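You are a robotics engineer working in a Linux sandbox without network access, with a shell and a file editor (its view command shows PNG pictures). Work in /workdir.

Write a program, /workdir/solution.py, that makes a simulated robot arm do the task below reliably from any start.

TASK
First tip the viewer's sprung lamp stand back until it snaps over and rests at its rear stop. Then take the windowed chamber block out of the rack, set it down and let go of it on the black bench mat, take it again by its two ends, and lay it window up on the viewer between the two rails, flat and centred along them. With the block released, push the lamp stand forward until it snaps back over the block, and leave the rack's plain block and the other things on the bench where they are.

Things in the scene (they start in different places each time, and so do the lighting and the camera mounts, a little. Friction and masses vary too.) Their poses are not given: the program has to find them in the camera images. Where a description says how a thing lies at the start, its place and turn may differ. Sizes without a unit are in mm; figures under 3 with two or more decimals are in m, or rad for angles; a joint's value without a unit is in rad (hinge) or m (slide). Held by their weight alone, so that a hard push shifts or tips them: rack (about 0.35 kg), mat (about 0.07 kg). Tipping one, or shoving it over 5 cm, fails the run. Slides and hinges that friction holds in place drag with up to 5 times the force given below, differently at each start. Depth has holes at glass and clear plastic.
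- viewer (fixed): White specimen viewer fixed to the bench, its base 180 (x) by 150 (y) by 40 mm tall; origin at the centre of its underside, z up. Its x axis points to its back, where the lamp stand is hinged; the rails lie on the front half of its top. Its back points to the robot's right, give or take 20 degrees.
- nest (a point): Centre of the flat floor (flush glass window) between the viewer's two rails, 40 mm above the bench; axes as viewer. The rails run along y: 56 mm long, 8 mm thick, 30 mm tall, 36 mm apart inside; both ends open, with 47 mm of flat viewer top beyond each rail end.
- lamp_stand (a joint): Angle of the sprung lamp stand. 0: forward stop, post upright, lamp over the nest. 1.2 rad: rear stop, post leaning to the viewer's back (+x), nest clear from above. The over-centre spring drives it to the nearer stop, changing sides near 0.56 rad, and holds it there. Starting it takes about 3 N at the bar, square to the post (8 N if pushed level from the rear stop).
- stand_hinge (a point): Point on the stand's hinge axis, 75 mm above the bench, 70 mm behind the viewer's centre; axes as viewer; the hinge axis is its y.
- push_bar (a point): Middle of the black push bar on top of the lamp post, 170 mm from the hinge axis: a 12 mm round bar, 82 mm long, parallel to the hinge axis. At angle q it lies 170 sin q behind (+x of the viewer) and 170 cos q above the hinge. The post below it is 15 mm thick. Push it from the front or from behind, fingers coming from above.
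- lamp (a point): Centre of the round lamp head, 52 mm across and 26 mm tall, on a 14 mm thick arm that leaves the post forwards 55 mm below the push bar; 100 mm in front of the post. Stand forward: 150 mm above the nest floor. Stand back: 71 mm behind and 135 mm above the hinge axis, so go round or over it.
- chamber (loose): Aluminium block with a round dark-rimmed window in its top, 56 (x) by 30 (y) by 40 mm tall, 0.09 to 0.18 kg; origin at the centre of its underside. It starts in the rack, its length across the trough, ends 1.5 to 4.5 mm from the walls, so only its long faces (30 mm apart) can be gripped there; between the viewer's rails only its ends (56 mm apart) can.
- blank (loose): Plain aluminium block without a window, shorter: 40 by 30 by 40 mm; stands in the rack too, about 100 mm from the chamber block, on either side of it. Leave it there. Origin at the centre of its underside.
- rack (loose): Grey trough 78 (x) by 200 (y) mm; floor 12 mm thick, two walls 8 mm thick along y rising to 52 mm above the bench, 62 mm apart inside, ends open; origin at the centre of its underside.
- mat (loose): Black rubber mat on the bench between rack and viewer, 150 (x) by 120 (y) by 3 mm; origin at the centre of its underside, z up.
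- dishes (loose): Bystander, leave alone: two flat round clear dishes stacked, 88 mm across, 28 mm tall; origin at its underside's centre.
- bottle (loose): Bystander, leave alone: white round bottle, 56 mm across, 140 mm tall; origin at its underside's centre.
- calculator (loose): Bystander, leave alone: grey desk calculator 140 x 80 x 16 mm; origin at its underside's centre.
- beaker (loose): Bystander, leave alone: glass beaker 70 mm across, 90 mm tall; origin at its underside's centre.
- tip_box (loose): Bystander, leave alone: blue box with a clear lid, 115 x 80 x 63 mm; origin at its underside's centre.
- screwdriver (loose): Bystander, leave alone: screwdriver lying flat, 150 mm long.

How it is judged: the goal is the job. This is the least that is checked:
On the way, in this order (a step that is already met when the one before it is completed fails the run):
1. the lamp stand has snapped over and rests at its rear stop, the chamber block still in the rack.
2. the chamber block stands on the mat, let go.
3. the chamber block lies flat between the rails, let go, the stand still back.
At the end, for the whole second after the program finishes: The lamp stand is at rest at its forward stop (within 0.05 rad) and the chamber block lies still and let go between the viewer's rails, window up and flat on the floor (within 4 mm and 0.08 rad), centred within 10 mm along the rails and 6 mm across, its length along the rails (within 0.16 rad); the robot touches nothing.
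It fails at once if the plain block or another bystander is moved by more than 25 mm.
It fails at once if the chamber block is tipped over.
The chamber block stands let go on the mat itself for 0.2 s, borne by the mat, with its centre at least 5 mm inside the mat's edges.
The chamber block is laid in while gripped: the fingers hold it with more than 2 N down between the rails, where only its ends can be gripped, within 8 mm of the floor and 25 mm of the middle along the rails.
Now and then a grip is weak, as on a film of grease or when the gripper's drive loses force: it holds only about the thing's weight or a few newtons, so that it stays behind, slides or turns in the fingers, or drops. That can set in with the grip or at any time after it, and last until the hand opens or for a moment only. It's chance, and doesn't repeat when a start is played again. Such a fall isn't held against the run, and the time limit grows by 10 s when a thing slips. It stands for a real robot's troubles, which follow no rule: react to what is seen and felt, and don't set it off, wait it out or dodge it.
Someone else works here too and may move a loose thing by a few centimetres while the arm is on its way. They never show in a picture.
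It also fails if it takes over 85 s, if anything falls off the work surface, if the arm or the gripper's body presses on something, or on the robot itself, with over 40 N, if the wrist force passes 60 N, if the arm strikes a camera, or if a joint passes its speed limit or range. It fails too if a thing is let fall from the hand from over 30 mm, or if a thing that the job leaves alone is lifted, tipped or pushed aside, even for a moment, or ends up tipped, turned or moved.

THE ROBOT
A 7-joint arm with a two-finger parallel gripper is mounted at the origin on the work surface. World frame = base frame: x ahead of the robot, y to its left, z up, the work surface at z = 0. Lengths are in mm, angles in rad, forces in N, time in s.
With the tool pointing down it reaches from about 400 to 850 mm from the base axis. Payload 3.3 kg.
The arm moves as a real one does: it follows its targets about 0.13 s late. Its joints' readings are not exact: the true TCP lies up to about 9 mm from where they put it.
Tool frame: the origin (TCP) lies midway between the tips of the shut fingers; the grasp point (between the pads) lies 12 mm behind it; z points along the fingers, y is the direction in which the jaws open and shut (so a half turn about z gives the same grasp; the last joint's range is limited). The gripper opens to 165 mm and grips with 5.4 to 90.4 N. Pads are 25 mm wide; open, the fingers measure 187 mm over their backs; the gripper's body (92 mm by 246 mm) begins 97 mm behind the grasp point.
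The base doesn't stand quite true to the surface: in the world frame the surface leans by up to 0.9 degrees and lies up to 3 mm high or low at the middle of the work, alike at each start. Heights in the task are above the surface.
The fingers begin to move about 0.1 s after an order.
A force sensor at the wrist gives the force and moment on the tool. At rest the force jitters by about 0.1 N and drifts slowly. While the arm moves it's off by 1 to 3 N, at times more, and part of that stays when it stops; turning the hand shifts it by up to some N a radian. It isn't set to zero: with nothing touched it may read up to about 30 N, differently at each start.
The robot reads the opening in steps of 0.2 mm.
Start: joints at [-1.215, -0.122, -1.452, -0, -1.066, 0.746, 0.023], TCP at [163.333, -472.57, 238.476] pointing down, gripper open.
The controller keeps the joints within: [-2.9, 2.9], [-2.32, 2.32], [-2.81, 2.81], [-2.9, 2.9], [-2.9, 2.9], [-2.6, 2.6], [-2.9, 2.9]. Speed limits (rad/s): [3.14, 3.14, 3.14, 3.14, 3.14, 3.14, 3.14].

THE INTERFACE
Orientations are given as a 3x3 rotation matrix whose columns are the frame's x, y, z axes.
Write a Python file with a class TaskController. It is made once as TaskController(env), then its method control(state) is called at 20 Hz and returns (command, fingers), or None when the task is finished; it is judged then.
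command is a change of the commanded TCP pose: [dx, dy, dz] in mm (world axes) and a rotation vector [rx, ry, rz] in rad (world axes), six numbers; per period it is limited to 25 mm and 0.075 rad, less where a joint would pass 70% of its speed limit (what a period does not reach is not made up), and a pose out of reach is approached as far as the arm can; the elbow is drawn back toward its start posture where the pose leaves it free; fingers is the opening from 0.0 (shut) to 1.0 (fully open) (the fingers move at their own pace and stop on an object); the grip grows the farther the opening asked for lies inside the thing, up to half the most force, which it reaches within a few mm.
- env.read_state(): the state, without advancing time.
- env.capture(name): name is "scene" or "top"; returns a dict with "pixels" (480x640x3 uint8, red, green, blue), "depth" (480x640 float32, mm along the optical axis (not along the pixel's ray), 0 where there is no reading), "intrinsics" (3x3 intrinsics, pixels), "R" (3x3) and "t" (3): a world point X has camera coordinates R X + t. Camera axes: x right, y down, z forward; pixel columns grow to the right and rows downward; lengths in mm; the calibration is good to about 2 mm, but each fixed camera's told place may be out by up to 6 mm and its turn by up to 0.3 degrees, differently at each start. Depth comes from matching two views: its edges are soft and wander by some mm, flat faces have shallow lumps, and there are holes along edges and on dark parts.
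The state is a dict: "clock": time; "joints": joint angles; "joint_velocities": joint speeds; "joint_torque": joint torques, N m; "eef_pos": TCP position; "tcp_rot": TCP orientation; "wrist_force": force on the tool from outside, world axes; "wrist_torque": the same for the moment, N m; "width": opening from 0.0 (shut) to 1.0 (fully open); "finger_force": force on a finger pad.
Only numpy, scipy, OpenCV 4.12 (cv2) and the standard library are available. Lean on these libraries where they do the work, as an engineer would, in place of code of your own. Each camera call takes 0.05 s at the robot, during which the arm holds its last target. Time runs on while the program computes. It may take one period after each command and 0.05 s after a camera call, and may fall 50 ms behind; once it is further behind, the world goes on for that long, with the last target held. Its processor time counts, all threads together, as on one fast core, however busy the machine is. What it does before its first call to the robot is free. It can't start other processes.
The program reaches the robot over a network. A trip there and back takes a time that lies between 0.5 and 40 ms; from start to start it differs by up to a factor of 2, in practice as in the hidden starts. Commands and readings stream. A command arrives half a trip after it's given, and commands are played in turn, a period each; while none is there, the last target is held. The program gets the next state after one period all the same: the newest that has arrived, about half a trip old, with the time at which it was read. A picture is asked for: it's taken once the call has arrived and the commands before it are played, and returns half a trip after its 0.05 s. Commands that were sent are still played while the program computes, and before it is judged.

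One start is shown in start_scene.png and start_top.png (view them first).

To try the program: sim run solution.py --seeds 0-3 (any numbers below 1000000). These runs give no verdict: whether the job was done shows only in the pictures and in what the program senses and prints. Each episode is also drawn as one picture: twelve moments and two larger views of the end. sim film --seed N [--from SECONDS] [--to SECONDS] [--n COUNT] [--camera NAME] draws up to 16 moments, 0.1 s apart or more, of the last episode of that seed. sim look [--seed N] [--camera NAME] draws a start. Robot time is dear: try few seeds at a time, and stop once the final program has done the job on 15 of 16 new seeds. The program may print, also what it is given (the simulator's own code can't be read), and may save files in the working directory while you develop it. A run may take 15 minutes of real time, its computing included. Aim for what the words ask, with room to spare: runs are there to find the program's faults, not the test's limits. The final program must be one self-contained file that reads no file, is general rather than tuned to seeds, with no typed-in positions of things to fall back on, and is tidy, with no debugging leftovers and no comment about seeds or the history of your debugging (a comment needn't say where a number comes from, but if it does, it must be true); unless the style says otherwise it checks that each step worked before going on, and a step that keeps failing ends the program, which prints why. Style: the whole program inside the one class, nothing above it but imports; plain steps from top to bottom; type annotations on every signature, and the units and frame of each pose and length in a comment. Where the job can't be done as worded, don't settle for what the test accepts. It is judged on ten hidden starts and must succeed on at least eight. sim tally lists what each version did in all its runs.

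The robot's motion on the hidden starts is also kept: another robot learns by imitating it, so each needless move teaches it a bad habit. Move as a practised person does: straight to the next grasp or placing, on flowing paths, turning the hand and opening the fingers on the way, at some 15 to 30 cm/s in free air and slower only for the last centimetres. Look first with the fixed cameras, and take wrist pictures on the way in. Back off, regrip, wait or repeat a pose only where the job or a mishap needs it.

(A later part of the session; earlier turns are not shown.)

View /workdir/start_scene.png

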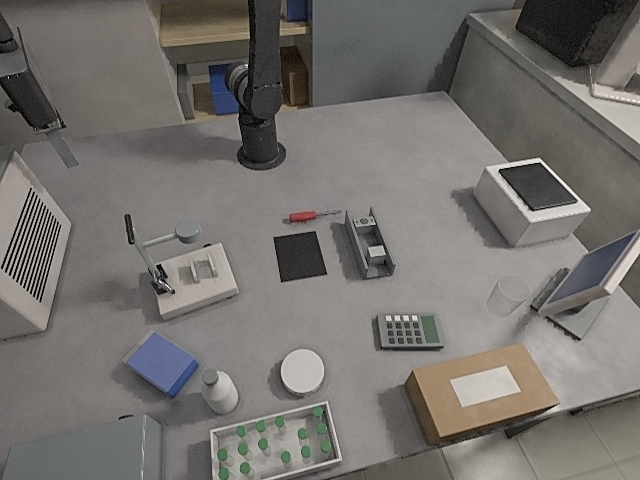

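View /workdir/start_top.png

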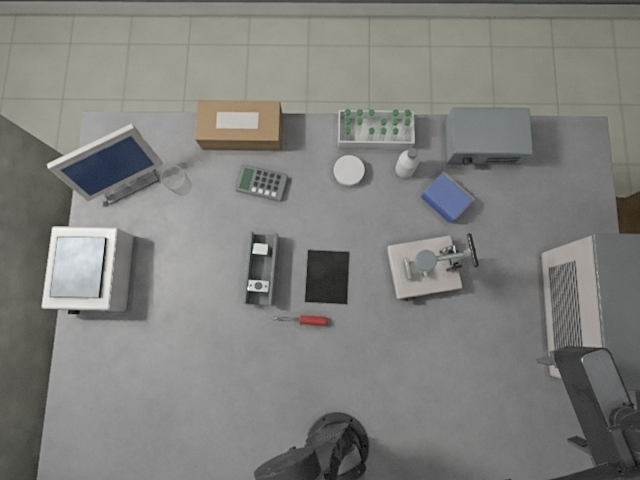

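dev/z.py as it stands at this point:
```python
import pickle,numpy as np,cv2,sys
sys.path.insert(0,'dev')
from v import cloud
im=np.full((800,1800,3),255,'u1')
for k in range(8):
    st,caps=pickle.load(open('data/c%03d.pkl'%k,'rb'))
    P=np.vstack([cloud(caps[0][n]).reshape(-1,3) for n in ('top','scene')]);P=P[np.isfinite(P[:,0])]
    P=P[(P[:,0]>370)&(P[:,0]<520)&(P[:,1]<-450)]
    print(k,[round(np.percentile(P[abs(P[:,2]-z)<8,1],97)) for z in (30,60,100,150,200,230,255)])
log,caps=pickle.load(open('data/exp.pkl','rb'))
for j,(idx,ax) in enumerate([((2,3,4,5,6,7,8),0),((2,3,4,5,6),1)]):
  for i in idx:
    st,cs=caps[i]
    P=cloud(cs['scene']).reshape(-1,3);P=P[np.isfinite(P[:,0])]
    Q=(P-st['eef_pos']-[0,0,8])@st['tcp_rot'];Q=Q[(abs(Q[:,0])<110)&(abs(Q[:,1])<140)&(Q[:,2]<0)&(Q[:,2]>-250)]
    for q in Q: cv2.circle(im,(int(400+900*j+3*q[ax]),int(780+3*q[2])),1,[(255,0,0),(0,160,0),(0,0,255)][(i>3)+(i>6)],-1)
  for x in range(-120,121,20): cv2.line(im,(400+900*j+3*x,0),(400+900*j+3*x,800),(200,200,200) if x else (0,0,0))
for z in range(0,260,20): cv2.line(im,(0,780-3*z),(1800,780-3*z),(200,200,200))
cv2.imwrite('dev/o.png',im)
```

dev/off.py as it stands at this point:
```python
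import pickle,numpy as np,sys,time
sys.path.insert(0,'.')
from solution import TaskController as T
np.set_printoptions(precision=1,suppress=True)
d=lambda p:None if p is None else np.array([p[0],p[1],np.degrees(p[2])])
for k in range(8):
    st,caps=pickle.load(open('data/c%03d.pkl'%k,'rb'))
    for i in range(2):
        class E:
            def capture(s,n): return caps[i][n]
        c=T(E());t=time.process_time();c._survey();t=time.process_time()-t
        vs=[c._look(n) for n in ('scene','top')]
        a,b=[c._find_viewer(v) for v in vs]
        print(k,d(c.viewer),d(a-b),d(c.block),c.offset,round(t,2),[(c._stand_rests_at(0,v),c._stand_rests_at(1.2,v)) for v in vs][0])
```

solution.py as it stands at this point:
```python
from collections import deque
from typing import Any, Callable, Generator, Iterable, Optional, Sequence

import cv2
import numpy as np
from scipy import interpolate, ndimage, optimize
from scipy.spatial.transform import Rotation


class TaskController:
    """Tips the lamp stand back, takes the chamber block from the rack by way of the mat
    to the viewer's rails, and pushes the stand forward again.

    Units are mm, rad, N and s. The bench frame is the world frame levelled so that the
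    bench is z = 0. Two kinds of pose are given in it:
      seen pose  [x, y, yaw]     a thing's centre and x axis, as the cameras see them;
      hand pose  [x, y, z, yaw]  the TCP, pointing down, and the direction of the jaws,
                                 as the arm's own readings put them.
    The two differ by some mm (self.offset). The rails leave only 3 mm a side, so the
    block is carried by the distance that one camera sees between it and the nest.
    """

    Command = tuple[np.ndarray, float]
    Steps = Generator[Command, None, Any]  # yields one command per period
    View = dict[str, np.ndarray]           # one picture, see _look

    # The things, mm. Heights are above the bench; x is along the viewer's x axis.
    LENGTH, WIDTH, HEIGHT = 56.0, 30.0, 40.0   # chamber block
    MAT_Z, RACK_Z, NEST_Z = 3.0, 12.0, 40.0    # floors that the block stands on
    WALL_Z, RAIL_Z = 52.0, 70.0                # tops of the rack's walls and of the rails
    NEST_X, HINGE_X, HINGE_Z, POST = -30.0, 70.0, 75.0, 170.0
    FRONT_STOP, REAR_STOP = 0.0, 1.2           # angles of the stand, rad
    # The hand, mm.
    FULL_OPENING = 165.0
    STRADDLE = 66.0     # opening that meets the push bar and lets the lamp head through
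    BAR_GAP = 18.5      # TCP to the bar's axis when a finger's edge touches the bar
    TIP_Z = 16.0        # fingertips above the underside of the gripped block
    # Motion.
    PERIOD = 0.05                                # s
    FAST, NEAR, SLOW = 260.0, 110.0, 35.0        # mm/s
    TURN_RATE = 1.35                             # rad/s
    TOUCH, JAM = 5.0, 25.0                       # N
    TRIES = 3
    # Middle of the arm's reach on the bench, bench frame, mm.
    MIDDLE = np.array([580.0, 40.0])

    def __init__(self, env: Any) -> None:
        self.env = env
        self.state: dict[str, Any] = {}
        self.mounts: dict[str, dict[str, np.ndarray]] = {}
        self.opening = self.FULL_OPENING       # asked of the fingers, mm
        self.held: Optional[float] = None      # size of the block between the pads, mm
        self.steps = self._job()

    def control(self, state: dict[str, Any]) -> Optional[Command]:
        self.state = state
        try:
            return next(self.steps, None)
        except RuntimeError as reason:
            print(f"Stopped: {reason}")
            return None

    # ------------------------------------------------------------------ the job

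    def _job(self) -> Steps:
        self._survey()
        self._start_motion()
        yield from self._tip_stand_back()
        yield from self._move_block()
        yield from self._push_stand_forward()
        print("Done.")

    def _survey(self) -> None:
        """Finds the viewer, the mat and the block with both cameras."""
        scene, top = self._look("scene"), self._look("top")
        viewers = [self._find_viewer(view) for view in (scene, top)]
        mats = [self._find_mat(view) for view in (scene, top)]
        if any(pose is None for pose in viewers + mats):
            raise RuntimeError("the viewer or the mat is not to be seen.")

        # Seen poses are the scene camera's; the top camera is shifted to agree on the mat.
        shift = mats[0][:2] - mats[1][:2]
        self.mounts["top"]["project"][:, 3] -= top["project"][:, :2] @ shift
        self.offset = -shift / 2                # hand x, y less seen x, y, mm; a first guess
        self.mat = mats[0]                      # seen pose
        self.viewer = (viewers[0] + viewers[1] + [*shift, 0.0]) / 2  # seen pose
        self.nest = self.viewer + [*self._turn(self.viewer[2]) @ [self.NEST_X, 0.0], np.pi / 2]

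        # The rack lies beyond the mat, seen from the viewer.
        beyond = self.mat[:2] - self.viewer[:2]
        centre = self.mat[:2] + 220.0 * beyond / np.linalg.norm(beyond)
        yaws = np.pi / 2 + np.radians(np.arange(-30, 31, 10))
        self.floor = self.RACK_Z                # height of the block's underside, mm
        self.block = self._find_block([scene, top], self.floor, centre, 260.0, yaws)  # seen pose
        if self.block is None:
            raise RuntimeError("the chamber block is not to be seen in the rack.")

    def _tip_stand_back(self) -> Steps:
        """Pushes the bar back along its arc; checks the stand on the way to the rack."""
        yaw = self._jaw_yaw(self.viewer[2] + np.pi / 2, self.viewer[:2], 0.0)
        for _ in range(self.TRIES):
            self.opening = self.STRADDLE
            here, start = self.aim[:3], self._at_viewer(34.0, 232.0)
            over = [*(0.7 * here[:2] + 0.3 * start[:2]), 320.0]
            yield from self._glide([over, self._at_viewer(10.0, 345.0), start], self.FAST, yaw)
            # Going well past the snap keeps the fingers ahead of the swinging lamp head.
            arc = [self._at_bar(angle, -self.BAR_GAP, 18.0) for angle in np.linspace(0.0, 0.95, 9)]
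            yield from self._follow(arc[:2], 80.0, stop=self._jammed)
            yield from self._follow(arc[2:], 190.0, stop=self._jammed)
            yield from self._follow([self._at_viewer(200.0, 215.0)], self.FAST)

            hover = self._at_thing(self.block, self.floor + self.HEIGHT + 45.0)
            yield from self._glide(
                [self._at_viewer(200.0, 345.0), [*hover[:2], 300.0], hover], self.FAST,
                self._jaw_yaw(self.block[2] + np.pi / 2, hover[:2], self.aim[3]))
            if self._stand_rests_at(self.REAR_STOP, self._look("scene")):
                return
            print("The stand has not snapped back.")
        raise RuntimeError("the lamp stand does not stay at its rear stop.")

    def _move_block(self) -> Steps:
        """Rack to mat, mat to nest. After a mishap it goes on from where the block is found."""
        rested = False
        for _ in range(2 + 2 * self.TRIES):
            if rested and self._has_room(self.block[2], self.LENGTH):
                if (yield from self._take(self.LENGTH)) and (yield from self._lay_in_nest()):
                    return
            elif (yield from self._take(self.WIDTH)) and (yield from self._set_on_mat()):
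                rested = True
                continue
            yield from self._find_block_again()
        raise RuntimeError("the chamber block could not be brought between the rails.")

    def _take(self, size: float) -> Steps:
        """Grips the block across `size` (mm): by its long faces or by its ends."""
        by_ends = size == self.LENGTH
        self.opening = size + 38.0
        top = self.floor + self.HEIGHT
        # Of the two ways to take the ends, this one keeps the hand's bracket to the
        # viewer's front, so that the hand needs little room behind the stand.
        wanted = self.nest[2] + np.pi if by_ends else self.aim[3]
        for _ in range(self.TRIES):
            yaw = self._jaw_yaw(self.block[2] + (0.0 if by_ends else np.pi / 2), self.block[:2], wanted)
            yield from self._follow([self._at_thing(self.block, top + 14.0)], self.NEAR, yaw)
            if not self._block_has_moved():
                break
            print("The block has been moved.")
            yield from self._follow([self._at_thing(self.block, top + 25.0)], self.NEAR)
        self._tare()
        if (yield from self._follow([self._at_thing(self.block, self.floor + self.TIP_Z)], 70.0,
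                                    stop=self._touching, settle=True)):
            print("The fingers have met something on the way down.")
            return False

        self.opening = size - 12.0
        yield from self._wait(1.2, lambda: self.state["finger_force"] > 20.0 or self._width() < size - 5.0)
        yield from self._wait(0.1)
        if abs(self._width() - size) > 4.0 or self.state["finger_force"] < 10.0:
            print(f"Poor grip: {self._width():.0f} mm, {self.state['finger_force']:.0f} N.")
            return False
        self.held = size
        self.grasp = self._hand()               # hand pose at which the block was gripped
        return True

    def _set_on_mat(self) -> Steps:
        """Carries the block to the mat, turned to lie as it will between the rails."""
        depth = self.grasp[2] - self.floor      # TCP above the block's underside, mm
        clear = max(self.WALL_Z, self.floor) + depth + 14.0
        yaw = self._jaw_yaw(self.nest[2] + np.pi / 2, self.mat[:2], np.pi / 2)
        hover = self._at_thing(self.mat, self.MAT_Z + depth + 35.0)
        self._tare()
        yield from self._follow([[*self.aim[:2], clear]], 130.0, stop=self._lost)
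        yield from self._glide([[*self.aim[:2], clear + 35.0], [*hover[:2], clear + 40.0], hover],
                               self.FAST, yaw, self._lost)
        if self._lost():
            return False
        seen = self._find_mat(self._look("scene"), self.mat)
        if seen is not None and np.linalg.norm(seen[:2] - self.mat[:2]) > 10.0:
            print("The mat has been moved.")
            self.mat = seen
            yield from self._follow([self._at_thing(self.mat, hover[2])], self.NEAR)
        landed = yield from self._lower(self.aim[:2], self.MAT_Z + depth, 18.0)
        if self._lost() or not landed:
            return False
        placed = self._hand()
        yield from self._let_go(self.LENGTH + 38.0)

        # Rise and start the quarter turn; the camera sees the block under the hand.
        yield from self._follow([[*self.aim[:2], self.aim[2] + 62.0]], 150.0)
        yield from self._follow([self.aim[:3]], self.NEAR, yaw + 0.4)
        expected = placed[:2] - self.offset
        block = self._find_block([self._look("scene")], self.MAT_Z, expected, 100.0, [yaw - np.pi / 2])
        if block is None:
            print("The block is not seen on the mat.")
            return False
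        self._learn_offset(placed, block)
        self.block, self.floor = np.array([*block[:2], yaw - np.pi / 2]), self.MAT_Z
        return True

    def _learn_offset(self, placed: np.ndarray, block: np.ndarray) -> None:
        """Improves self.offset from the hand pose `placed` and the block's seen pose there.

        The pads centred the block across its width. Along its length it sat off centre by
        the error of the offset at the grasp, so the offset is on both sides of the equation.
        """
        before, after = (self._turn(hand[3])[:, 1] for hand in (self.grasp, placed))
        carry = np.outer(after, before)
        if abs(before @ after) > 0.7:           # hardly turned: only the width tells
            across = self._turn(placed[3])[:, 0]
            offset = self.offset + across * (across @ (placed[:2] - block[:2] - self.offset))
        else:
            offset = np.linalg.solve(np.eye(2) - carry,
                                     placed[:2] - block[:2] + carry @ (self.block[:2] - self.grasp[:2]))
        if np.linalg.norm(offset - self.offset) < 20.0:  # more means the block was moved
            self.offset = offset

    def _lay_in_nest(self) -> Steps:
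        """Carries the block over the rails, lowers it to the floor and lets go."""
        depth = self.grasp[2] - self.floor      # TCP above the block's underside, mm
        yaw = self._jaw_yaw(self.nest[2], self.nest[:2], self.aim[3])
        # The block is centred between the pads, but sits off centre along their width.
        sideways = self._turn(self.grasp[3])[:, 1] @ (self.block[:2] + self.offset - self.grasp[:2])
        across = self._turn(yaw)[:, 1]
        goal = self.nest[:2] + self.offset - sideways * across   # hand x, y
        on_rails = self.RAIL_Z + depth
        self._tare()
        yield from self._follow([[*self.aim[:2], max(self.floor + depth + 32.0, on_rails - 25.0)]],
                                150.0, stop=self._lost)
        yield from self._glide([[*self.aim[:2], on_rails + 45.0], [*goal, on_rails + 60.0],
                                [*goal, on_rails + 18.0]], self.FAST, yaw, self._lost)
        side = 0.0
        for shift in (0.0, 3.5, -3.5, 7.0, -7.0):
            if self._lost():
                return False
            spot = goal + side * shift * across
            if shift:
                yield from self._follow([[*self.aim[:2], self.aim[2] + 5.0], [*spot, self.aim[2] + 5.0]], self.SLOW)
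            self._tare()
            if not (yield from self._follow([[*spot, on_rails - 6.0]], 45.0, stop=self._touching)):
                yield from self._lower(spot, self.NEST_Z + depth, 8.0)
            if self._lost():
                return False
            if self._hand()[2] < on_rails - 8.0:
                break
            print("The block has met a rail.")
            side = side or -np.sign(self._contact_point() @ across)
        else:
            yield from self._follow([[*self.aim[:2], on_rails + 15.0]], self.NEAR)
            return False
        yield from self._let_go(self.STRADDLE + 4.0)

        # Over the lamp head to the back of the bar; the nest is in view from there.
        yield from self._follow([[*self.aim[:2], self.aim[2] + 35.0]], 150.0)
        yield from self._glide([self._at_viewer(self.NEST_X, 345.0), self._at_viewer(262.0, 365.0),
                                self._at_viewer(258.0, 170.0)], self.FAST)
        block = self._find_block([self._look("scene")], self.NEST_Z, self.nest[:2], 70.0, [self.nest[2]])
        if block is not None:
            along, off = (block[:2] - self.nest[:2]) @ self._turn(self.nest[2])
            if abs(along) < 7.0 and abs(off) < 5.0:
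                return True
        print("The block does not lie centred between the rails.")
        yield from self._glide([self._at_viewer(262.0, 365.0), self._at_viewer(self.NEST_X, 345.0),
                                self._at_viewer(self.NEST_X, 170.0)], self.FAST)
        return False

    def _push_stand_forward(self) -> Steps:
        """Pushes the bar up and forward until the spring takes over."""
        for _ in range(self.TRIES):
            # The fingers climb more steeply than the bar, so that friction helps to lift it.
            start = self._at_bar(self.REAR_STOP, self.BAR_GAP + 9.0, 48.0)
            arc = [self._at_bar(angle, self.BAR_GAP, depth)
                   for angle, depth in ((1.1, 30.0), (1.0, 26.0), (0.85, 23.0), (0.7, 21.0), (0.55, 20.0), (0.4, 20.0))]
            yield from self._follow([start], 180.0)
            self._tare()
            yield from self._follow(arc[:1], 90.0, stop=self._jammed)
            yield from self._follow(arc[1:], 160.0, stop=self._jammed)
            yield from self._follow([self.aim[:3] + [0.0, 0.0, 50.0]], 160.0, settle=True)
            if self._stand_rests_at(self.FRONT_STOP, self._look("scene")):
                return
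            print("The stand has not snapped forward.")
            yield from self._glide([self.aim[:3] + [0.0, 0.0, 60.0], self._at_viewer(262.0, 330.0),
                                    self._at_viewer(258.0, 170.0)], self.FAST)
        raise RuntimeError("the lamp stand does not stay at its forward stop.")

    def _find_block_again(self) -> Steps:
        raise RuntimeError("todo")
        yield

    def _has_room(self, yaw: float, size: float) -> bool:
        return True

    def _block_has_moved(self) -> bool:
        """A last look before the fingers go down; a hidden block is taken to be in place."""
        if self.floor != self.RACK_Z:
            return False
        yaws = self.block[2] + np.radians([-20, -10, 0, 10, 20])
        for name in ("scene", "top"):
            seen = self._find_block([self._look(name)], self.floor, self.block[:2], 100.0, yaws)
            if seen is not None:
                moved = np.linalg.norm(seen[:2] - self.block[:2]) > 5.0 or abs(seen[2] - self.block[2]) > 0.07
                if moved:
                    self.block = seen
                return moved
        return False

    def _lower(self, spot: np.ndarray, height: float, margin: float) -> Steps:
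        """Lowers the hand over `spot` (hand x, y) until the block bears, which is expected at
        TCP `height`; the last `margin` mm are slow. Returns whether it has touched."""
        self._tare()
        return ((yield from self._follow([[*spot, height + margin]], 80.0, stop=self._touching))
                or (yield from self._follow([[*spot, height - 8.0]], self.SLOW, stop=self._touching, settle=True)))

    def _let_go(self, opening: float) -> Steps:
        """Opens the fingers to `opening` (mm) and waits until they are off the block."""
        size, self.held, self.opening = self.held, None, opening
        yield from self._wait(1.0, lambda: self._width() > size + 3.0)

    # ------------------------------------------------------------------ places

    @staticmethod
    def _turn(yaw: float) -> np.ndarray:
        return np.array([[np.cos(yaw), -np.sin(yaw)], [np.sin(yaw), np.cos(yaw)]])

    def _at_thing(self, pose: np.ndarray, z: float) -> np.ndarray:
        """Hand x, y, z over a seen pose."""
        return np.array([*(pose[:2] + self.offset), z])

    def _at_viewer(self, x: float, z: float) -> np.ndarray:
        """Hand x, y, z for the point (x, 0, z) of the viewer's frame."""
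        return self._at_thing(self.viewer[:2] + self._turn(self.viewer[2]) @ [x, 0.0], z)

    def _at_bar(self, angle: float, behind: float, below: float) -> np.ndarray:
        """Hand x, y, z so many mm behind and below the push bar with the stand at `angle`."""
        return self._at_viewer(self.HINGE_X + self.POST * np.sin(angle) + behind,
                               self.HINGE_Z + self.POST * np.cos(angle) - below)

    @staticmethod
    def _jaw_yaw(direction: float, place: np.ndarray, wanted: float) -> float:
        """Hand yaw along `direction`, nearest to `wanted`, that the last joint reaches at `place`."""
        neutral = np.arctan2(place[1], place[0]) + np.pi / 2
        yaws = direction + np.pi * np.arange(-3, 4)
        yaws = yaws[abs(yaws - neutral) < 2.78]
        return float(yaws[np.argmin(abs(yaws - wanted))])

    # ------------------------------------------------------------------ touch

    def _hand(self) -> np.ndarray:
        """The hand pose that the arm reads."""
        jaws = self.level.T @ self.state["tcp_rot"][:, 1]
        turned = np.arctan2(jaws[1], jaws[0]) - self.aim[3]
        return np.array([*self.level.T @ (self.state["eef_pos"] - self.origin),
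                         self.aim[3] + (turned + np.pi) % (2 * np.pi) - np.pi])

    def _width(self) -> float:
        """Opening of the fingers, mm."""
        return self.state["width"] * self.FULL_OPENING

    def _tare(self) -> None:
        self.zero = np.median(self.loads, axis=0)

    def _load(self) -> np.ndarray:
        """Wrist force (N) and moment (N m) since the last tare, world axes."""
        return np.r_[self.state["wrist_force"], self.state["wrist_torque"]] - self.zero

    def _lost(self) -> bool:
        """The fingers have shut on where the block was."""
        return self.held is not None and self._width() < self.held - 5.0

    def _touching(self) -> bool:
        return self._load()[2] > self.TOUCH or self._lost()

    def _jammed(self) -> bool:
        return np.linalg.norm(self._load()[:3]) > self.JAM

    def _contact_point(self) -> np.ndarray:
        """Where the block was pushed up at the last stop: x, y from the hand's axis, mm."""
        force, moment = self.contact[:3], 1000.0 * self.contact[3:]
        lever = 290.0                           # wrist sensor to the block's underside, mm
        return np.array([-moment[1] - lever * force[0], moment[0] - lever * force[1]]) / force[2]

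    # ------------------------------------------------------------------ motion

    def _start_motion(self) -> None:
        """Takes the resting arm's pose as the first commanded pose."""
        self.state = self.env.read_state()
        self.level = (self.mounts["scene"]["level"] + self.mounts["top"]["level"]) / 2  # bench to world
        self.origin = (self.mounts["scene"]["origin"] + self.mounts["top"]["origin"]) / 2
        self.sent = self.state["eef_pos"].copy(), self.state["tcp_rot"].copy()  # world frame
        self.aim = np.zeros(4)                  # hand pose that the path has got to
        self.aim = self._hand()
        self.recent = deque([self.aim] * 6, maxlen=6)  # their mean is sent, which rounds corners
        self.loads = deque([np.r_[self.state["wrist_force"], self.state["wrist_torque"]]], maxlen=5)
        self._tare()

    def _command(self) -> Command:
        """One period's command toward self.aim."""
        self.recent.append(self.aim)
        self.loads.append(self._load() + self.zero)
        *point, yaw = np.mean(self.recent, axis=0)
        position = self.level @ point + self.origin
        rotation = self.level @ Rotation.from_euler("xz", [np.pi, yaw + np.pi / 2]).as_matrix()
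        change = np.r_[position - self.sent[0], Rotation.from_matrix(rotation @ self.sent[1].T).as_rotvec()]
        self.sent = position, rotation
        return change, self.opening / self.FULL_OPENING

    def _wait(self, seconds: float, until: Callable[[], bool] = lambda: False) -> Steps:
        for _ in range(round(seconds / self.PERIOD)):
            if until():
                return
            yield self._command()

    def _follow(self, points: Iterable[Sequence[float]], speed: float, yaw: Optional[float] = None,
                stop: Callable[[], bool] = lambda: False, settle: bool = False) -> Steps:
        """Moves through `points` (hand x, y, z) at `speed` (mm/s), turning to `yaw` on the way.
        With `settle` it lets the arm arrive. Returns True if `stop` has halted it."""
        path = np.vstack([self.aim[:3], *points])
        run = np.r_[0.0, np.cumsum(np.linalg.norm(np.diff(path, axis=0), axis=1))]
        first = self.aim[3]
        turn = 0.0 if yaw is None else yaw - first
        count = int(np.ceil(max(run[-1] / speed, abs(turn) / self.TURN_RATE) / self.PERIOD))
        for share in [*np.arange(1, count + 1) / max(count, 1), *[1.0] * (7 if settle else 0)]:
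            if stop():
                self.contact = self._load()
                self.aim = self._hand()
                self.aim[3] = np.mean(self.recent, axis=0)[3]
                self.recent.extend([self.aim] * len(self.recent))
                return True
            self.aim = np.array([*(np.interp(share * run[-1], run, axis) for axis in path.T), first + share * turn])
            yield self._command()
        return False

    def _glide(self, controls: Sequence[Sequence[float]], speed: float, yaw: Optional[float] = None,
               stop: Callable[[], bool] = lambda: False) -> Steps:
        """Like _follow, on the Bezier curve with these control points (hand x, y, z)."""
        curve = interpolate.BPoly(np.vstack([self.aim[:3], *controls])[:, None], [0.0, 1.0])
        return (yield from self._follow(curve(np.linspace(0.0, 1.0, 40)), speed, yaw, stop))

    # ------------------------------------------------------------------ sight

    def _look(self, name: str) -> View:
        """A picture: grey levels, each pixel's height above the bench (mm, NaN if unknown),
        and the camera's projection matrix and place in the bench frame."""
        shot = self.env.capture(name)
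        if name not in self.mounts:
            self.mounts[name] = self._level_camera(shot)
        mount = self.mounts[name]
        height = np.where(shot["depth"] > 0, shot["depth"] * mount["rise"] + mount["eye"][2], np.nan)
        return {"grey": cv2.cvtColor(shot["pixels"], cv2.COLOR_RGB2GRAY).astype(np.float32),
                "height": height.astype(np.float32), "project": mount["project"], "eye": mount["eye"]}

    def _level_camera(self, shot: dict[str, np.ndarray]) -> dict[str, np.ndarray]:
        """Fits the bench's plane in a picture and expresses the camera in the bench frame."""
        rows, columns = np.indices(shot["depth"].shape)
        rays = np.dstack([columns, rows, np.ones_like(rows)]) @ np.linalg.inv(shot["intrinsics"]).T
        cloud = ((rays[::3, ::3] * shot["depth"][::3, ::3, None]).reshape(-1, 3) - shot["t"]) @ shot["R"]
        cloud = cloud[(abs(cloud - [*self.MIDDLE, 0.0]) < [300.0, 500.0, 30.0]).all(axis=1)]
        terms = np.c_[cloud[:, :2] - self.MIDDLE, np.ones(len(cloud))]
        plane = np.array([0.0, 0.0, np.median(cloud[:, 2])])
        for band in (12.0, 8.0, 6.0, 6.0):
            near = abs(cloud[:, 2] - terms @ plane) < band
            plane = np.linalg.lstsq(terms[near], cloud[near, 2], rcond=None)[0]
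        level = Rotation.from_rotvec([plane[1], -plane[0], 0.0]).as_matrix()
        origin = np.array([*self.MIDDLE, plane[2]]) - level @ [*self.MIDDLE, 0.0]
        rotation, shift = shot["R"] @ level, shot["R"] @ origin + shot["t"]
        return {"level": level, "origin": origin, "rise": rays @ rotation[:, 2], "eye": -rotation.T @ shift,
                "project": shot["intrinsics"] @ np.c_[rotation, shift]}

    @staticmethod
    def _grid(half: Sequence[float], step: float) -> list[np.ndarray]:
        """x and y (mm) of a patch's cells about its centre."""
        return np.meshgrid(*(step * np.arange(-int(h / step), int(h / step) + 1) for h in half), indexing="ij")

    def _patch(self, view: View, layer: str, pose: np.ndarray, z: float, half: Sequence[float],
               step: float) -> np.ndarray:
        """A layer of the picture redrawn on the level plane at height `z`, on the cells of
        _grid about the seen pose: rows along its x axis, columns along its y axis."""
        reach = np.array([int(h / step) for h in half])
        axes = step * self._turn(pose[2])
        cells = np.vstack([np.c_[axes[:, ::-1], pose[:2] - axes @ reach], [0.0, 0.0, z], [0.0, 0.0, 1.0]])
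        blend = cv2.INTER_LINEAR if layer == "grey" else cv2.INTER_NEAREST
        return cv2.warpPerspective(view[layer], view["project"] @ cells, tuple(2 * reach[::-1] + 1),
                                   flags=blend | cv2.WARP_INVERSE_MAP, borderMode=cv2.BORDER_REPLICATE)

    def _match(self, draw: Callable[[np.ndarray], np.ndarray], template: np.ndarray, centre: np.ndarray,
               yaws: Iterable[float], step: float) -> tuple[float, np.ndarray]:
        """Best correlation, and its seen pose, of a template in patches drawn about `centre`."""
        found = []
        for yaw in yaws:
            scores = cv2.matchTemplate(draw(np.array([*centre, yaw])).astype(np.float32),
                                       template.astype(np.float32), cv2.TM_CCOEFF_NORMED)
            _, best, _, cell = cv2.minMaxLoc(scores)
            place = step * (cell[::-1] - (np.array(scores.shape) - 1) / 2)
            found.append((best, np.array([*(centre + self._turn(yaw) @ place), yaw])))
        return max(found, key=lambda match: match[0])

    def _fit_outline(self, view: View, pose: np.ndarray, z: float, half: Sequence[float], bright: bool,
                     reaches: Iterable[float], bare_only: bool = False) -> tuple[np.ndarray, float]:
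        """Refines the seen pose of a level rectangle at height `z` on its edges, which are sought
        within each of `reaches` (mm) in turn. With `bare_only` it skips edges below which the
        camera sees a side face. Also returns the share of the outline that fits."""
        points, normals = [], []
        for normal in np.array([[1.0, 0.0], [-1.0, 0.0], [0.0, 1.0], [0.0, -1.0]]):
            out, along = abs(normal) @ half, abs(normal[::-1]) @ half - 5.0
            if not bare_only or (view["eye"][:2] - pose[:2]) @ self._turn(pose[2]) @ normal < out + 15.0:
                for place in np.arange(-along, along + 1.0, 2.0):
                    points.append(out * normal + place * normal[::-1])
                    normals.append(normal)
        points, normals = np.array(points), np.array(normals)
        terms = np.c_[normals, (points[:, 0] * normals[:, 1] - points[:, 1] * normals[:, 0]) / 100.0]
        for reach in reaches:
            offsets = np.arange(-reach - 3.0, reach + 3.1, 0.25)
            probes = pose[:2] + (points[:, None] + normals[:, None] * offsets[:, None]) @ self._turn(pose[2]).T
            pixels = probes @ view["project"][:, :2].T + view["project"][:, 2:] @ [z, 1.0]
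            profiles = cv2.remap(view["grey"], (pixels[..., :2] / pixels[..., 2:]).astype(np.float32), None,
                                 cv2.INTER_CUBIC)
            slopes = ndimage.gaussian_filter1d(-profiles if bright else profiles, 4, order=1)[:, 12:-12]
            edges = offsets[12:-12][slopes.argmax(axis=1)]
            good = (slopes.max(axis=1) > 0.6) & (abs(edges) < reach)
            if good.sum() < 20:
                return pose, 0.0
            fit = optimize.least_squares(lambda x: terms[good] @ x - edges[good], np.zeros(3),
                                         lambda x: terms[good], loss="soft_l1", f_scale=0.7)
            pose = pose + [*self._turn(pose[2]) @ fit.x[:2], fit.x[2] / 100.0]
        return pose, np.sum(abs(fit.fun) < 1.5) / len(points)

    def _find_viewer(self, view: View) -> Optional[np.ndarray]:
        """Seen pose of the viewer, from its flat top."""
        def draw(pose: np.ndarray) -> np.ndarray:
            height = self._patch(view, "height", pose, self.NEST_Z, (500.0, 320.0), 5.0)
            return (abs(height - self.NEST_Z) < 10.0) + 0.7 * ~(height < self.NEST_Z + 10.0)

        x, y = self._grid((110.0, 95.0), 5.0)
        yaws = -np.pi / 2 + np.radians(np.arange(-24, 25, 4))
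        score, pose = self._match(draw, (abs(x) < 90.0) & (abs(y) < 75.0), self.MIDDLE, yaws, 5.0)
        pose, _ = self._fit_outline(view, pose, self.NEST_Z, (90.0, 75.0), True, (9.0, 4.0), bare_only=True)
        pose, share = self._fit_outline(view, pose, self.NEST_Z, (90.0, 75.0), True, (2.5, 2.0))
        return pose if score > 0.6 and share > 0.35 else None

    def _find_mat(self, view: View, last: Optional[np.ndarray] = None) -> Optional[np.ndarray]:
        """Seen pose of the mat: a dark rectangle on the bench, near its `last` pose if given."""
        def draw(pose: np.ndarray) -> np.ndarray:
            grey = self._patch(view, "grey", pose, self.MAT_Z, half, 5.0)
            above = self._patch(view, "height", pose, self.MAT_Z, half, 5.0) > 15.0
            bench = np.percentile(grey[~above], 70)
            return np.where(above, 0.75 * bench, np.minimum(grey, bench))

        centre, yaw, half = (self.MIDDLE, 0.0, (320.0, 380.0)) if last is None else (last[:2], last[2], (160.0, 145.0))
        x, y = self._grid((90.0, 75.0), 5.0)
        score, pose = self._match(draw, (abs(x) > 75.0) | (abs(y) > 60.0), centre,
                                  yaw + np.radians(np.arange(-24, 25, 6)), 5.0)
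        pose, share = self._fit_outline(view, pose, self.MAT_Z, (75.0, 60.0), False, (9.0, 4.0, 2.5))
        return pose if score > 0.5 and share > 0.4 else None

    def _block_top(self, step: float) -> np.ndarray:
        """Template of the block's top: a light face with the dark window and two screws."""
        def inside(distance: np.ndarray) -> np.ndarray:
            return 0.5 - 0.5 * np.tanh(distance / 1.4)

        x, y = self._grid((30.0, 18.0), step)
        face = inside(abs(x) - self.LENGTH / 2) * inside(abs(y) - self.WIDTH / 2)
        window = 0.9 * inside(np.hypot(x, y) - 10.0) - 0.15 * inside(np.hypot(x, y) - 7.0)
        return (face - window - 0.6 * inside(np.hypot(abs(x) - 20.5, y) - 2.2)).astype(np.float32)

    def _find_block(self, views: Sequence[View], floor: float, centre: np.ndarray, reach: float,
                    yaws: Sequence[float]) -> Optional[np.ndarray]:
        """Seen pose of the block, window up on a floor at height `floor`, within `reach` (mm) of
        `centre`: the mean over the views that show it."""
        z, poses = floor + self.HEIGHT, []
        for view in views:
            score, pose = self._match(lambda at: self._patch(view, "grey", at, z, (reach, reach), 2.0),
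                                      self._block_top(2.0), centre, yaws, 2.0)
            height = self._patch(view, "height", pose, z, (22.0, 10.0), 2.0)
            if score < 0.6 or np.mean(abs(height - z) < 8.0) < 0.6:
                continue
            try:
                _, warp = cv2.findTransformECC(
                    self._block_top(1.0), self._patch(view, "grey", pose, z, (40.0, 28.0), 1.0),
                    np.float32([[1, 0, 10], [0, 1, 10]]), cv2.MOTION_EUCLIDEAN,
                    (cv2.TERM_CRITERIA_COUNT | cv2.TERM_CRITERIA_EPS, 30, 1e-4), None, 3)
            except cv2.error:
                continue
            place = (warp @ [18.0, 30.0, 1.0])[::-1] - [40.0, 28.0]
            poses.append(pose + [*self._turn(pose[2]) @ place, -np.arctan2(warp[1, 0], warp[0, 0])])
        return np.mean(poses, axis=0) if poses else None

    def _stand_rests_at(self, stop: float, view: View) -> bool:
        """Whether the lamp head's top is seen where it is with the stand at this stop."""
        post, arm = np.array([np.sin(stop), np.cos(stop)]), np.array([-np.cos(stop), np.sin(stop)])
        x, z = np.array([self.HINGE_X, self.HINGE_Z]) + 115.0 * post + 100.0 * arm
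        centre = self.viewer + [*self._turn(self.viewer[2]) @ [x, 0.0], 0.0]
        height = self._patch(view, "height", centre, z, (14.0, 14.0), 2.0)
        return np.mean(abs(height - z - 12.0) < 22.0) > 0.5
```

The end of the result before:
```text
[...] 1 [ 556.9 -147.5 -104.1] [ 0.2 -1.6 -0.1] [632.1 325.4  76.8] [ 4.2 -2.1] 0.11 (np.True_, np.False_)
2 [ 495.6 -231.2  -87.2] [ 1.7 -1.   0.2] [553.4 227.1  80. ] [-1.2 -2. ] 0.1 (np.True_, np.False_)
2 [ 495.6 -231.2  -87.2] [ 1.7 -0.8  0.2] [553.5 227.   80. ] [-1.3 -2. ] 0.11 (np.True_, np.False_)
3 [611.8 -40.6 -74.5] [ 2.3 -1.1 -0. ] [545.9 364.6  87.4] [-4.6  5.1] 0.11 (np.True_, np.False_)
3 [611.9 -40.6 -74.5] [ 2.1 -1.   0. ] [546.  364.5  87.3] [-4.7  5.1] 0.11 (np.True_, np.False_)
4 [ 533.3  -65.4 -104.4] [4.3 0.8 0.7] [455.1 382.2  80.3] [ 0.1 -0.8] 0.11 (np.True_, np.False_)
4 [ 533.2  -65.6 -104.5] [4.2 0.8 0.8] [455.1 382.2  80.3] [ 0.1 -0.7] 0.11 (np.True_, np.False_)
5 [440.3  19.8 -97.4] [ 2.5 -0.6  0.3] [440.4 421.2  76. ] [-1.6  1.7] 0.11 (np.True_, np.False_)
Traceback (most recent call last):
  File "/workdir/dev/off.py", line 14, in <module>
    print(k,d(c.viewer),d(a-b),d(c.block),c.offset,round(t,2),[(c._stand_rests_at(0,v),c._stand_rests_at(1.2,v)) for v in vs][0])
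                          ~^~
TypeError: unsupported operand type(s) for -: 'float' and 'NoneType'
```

```bash
cd /workdir; cat > dev/z.py <<'E'
import pickle,numpy as np,sys,time
sys.path.insert(0,'.')
from solution import TaskController as T
class U(T):
    def _match(s,*a):
        r=super()._match(*a);print('m%.2f'%r[0],r[1][:2].round(),end=' ');return r
    def _fit_outline(s,*a,**k):
        r=super()._fit_outline(*a,**k);print('s%.2f'%r[1],r[0][:2].round(1),round(np.degrees(r[0][2]),1),end=' ');return r
for k in range(8):
    st,caps=pickle.load(open('data/c%03d.pkl'%k,'rb'))
    for n in ('scene','top'):
      for i in (0,1,2)[:3 if k==5 else 1]:
        class E:
            def capture(s,n): return caps[i][n]
        c=U(E());print(k,n,end=' ');v=c._look(n);c._find_viewer(v);print('|',end='');c._find_mat(v);print()
E
python3 dev/z.py
```

```text
0 scene m0.84 [ 462. -155.] s0.83 [ 457.4 -155.6] -106.8 s0.48 [ 457.1 -156.1] -106.5 |m0.91 [455.  93.] s0.99 [453.8  92.9] -8.3 
0 top m0.85 [ 460. -160.] s0.87 [ 461.2 -156.7] -106.9 s0.89 [ 461.  -155.8] -106.8 |m0.92 [460.  93.] s1.00 [459.3  95.1] -8.3 
1 scene m0.83 [ 563. -147.] s0.78 [ 556.8 -148.5] -104.1 s0.68 [ 557.  -148.2] -104.2 |m0.91 [595. 105.] s1.00 [593.9 103.2] -2.8 
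1 top m0.85 [ 566. -154.] s0.83 [ 564.9 -151.4] -104.0 s0.89 [ 565.3 -150.9] -104.0 |m0.91 [601.  98.] s0.98 [602.4  99. ] -2.6 
2 scene m0.85 [ 499. -231.] s0.75 [ 496.7 -229.9] -87.2 s0.84 [ 496.5 -231.7] -87.0 |m0.90 [544.  34.] s0.99 [543.1  34.4] -8.4 
2 top m0.87 [ 494. -237.] s0.78 [ 492.  -235.6] -87.1 s0.89 [ 492.4 -234.7] -87.3 |m0.91 [539.  29.] s0.94 [540.7  30.3] -8.6 
3 scene m0.86 [618. -38.] s0.85 [613.3 -41. ] -74.6 s0.67 [612.9 -41.1] -74.5 |m0.90 [609. 144.] s1.00 [609.2 145.2] 4.4 
3 top m0.85 [601. -32.] s0.86 [601.9 -30.3] -74.5 s0.84 [601.4 -29.9] -74.5 |m0.90 [598. 158.] s0.98 [599.9 155.4] 4.3 
4 scene m0.86 [539. -68.] s0.76 [535.6 -64.3] -104.1 s0.55 [535.4 -65. ] -104.1 |m0.92 [532. 161.] s1.00 [533.3 159.5] 3.6 
4 top m0.84 [528. -70.] s0.80 [531.5 -67.2] -104.6 s0.77 [531.3 -67.3] -104.8 |m0.91 [532. 161.] s0.99 [533.4 158. ] 3.1 
5 scene m0.88 [446.  18.] s0.89 [441.9  19.4] -97.0 s0.89 [441.6  19.5] -97.3 |m0.92 [420. 235.] s0.99 [420.7 234.8] 1.1 
5 scene m0.88 [451.  18.] s0.89 [441.9  19.3] -97.0 s0.88 [441.5  19.5] -97.3 |m0.91 [420. 235.] s0.99 [420.8 234.7] 1.1 
5 scene m0.89 [451.  18.] s0.89 [441.9  19.3] -97.0 s0.88 [441.6  19.5] -97.3 |m0.91 [420. 235.] s0.99 [420.8 234.7] 1.1 
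5 top m0.89 [436.  20.] s0.89 [435.5  23.7] -97.4 s0.89 [435.9  23.4] -97.6 |m0.90 [420. 240.] s0.87 [417.5 238.1] 0.7 
5 top m0.87 [436.  20.] s0.89 [435.5  23.8] -97.4 s0.89 [435.9  23.4] -97.6 |m0.90 [420. 240.] s0.82 [417.5 238.1] 0.7 
5 top m0.86 [441.  19.] s0.89 [435.5  23.8] -97.5 s0.89 [435.8  23.4] -97.6 |m0.90 [420. 240.] s0.86 [417.6 238. ] 0.7 
6 scene m0.87 [431. -50.] s0.78 [425.3 -50.7] -99.4 s0.82 [425.5 -50.8] -99.6 |m0.93 [441. 155.] s1.00 [440.3 155.2] -5.0 
6 top m0.83 [425. -54.] s0.97 [425.7 -55.1] -99.3 s0.98 [425.9 -55.2] -99.4 |m0.92 [441. 150.] s0.92 [440.6 150.7] -4.8 
7 scene m0.85 [ 455. -242.] s0.71 [ 451.2 -238. ] -91.8 s0.46 [ 451.1 -237.3] -92.2 |m0.90 [515.  25.] s1.00 [516.2  24.7] 1.8 
7 top m0.86 [ 445. -240.] s0.71 [ 444.2 -241.5] -91.9 s0.77 [ 444.8 -243. ] -91.9 |m0.92 [510.  20.] s0.98 [511.   21.7] 1.9
```

```bash
cd /workdir; cat > dev/z.py <<'E'
import pickle,numpy as np,sys,cv2
sys.path.insert(0,'.')
from solution import TaskController as T
rows=[]
for k in range(8):
    st,caps=pickle.load(open('data/c%03d.pkl'%k,'rb'))
    class E:
        def capture(s,n): return caps[0][n]
    c=T(E());c._survey();ref=c._find_viewer(c._look('top'));row=[]
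    for n in ('top','scene'):
        v=c._look(n);p=c._patch(v,'grey',ref,40,(120,70),.25);x,y=c._grid((120,70),.25)
        e=(v['eye'][:2]-ref[:2])@c._turn(ref[2])
        for sg in (-1,1):
            im=np.full((200,440,3),255,'u1')
            for m,col in (((y[0]>35)&(y[0]<68),(255,0,0)),((y[0]<-45)&(y[0]>-68),(0,150,0))):
                pr=p[:,m].mean(1);xx=x[:,0]-sg*90
                cv2.polylines(im,[np.c_[220+xx*10,200-pr*.8].astype('i4')],False,col)
            cv2.line(im,(220,0),(220,200),(0,0,255))
            b=(e[0]-sg*90)*40/v['eye'][2]
            if b*sg>0: cv2.line(im,(int(220+b*10),0),(int(220+b*10),200),(0,160,255))
            cv2.putText(im,'%d %s %d'%(k,n,sg),(5,190),0,.6,0);im[-1]=0;im[:,-1]=0;row.append(im)
    rows.append(np.hstack(row))
cv2.imwrite('dev/o.png',np.vstack(rows))
st,caps=pickle.load(open('data/c005.pkl','rb'));caps=caps[1:]
class U(T):
    def _match(s,*a):
        r=super()._match(*a);print('m%.2f'%r[0],r[1].round(2));return r
c=U(E());c._survey();print(c._find_viewer(c._look('top')))
E
python3 dev/z.py
```

View /workdir/dev/o.png

```text
m0.88 [450.65  17.79  -1.71]
m0.87 [435.8   19.87  -1.71]
m0.91 [420. 235.   0.]
m0.90 [420. 240.   0.]
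m0.89 [439.7  420.56   1.4 ]
m0.88 [441.67 420.21   1.4 ]
m0.97 [ 557.92 -204.05   -1.64]
None
```

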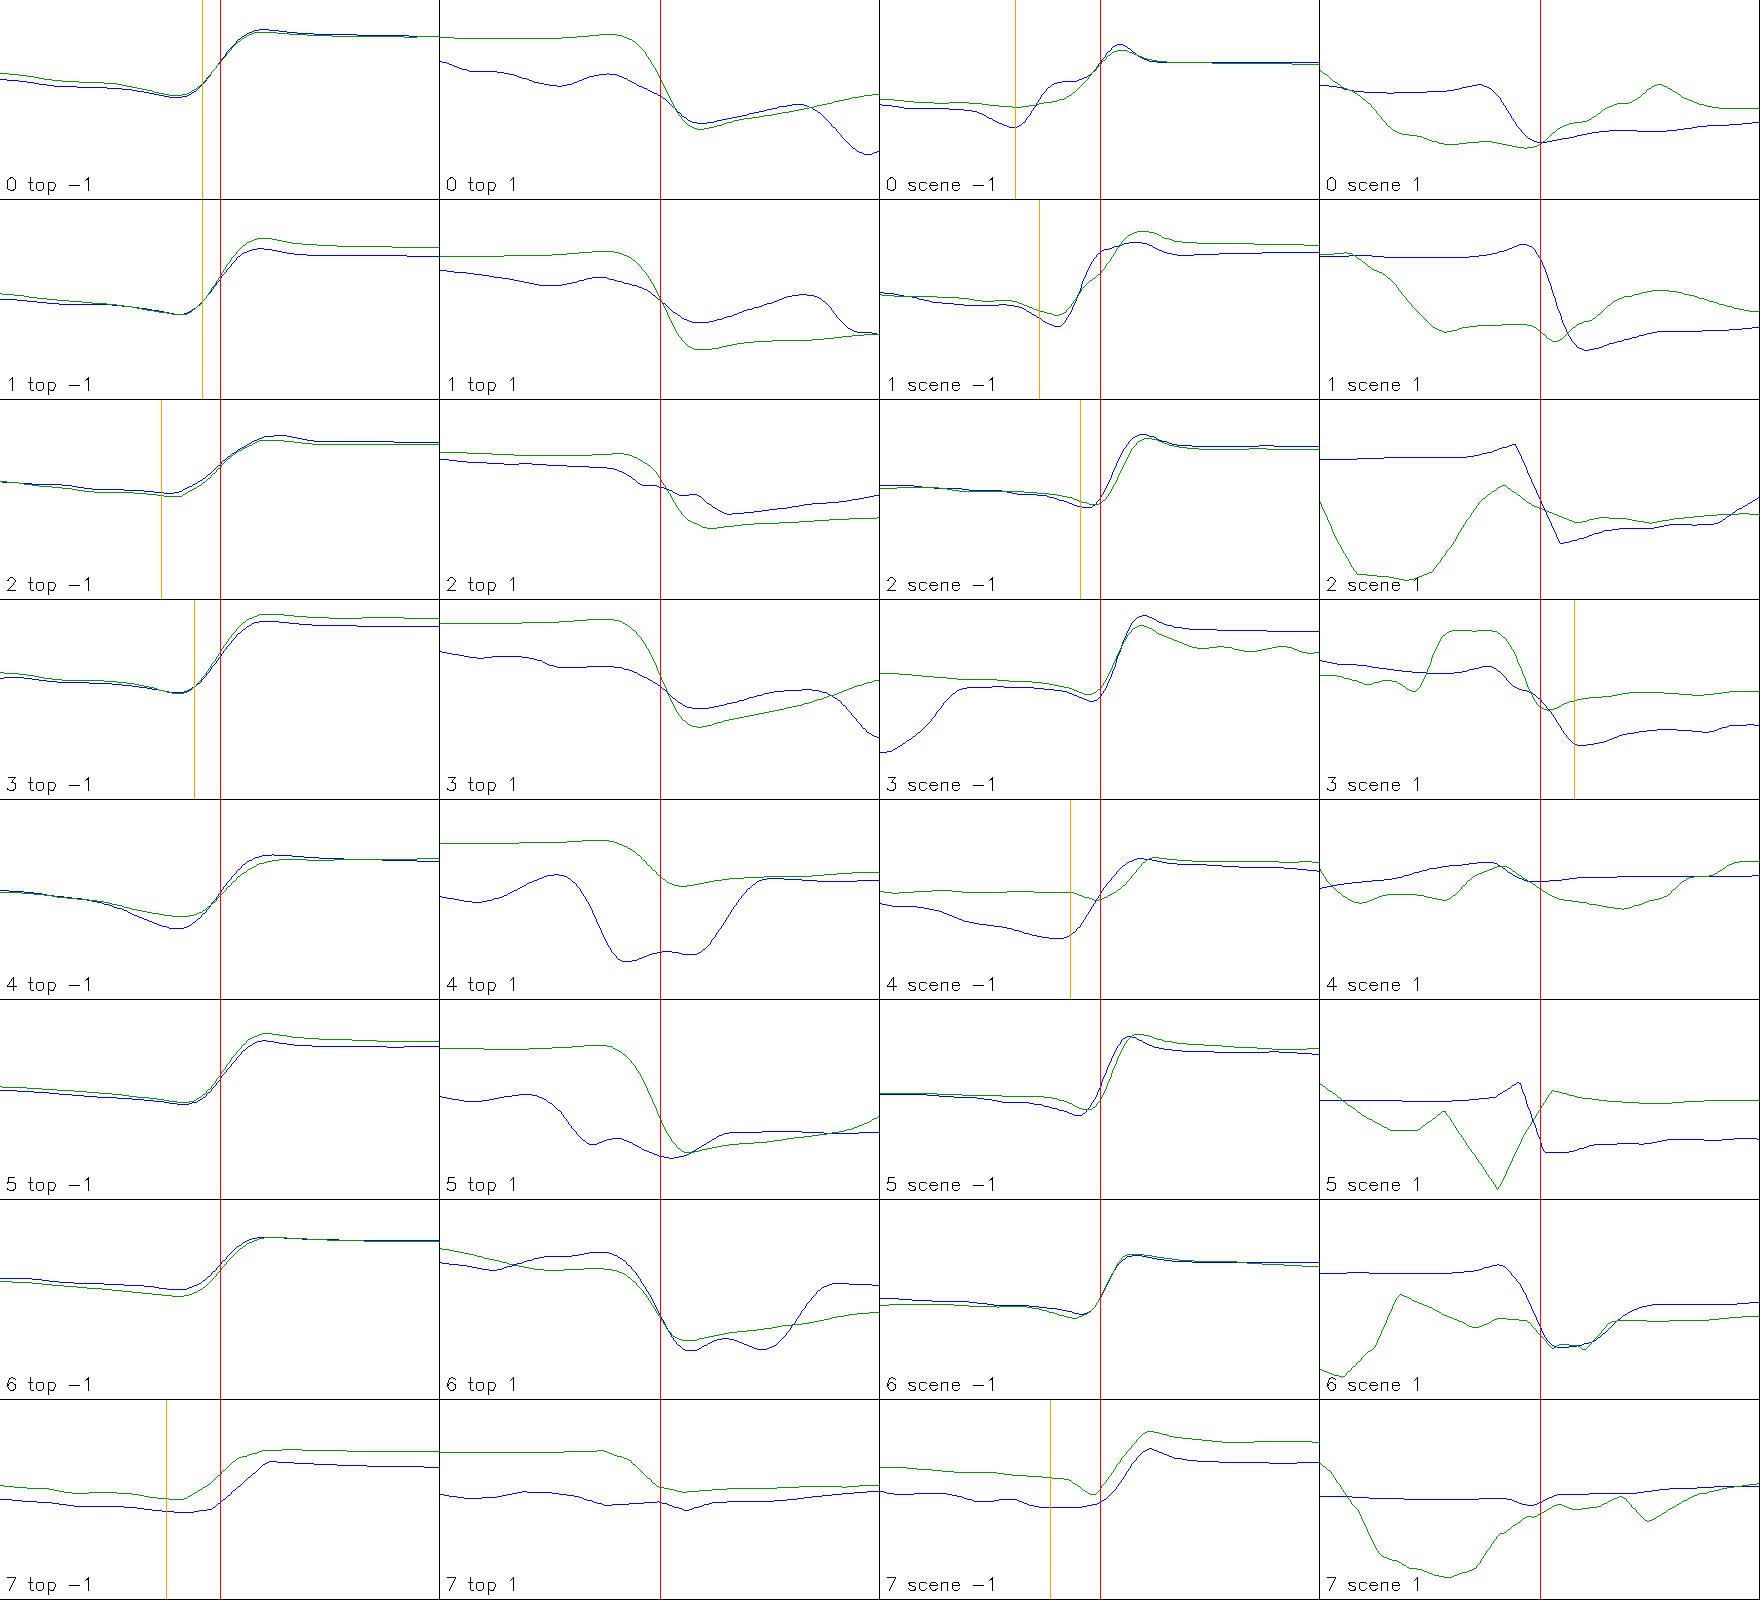

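```bash
cd /workdir; python3 - <<'E'
s=open('solution.py').read()
def rep(a,b):
    global s
    assert s.count(a)==1,a
    s=s.replace(a,b)
rep('''        viewers = [self._find_viewer(view) for view in (scene, top)]
        mats = [self._find_mat(view) for view in (scene, top)]
        if any(pose is None for pose in viewers + mats):
            raise RuntimeError("the viewer or the mat is not to be seen.")
''','''        mats = [self._find_mat(view) for view in (scene, top)]
        if any(pose is None for pose in mats):
            raise RuntimeError("the mat is not to be seen.")
''')
rep('''        self.viewer = (viewers[0] + viewers[1] + [*shift, 0.0]) / 2  # seen pose
''','''        self.viewer = self._find_viewer(top, scene)  # seen pose
''')
rep('''    def _find_viewer(self, view: View) -> Optional[np.ndarray]:
        """Seen pose of the viewer, from its flat top."""''','''    def _find_viewer(self, top: View, scene: View) -> np.ndarray:
        """Seen pose of the viewer, from its flat top. The top view leads, as the scene
        camera also sees the viewer's sides, which blur the outline."""''')
rep('''self._patch(view, "height", pose, self.NEST_Z, (500.0''','''self._patch(top, "height", pose, self.NEST_Z, (500.0''')
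rep('''        pose, _ = self._fit_outline(view, pose, self.NEST_Z, (90.0, 75.0), True, (9.0, 4.0), bare_only=True)
        pose, share = self._fit_outline(view, pose, self.NEST_Z, (90.0, 75.0), True, (2.5, 2.0))
        return pose if score > 0.6 and share > 0.35 else None
''','''        pose, share = self._fit_outline(top, pose, self.NEST_Z, (90.0, 75.0), True, (9.0, 4.0, 2.5))
        if score < 0.6 or share < 0.35:
            raise RuntimeError("the viewer is not to be seen.")
        second, share = self._fit_outline(scene, pose, self.NEST_Z, (90.0, 75.0), True, (4.0, 2.5))
        return pose + 0.5 * share * (second - pose)
''')
rep('''reaches: Iterable[float], bare_only: bool = False) ->''','''reaches: Iterable[float]) ->''')
rep('''in turn. With `bare_only` it skips edges below which the
        camera sees a side face. Also returns''','''in turn. Also returns''')
rep('''            if not bare_only or (view["eye"][:2] - pose[:2]) @ self._turn(pose[2]) @ normal < out + 15.0:
                for place in np.arange(-along, along + 1.0, 2.0):
                    points.append(out * normal + place * normal[::-1])
                    normals.append(normal)
''','''            for place in np.arange(-along, along + 1.0, 2.0):
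                points.append(out * normal + place * normal[::-1])
                normals.append(normal)
''')
rep('''            scores = cv2.matchTemplate(draw(np.array([*centre, yaw])).astype(np.float32),
                                       template.astype(np.float32), cv2.TM_CCOEFF_NORMED)
''','''            patch = draw(np.array([*centre, yaw])).astype(np.float32)
            patch[::2, ::2] += 0.02 * np.ptp(patch)  # the correlation is undefined on flat ground
            scores = cv2.matchTemplate(patch, template.astype(np.float32), cv2.TM_CCOEFF_NORMED)
''')
rep(''', "project": mount["project"], "eye": mount["eye"]}''',''', "project": mount["project"]}''')
rep("projection matrix and place in the","projection matrix from the")
open('solution.py','w').write(s)
E
sed -i 's/a,b=\[c._find_viewer.*/a=b=c.viewer/' dev/off.py; OMP_NUM_THREADS=1 python3 dev/off.py | awk 'NR%2'; python3 dev/mk.py; sim run dev/run.py --seeds 0-0
```

```text
0 [ 455.5 -157.9 -106.9] [0. 0. 0.] [511.8 344.   95. ] [2.8 1.1] 0.11 (np.True_, np.False_)
1 [ 557.2 -146.2 -104.1] [0. 0. 0.] [632.  325.3  76.8] [ 4.2 -2.1] 0.09 (np.True_, np.False_)
2 [ 495.5 -231.1  -87.2] [0. 0. 0.] [553.4 227.1  80. ] [-1.2 -2. ] 0.08 (np.True_, np.False_)
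3 [611.  -40.5 -74.5] [0. 0. 0.] [545.9 364.6  87.4] [-4.6  5.1] 0.09 (np.True_, np.False_)
4 [ 531.1  -65.8 -104.7] [0. 0. 0.] [455.1 382.2  80.3] [ 0.1 -0.8] 0.09 (np.True_, np.False_)
5 [440.1  19.9 -97.4] [0. 0. 0.] [440.3 421.2  76. ] [-1.6  1.7] 0.09 (np.True_, np.False_)
6 [425.5 -50.7 -99.5] [0. 0. 0.] [353.6 381.1  99.3] [ 0.2 -2.2] 0.09 (np.True_, np.False_)
7 [ 450.3 -240.9  -92.1] [0. 0. 0.] [501.4 259.5 103.2] [-2.6 -1.5] 0.08 (np.True_, np.False_)
seed 0: ran (22.87 s)
  peaks (forces smoothed over 0.04 s; joint_speed as a share of its limit): {'wrist_N': 32.74, 'joint_speed': 0.48}
  printed:
    runs/r000.pkl
    0.00 block 12.0 [511.8 344.   95. ] 
    0.00 viewer [ 455.5 -157.9 -106.9] mat [453.8  92.9  -8.3] block [511.8 344.   95. ] off [2.8 1.1]
    6.81 block 12.0 [510.9 342.9  96.4] 
    9.72 mat [453.8  93.   -8.3]
    11.72 block 3.0 [463.   92.  -17.1] 
    11.72 offset [-8.6 -0.5]
    The block has met a rail.
    19.77 block 40.0 None 
    The block does not lie centred between the rails.
    Stopped: todo
seed 0 drawn, picture: /workdir/pics/film_10_0.png
1 run
```

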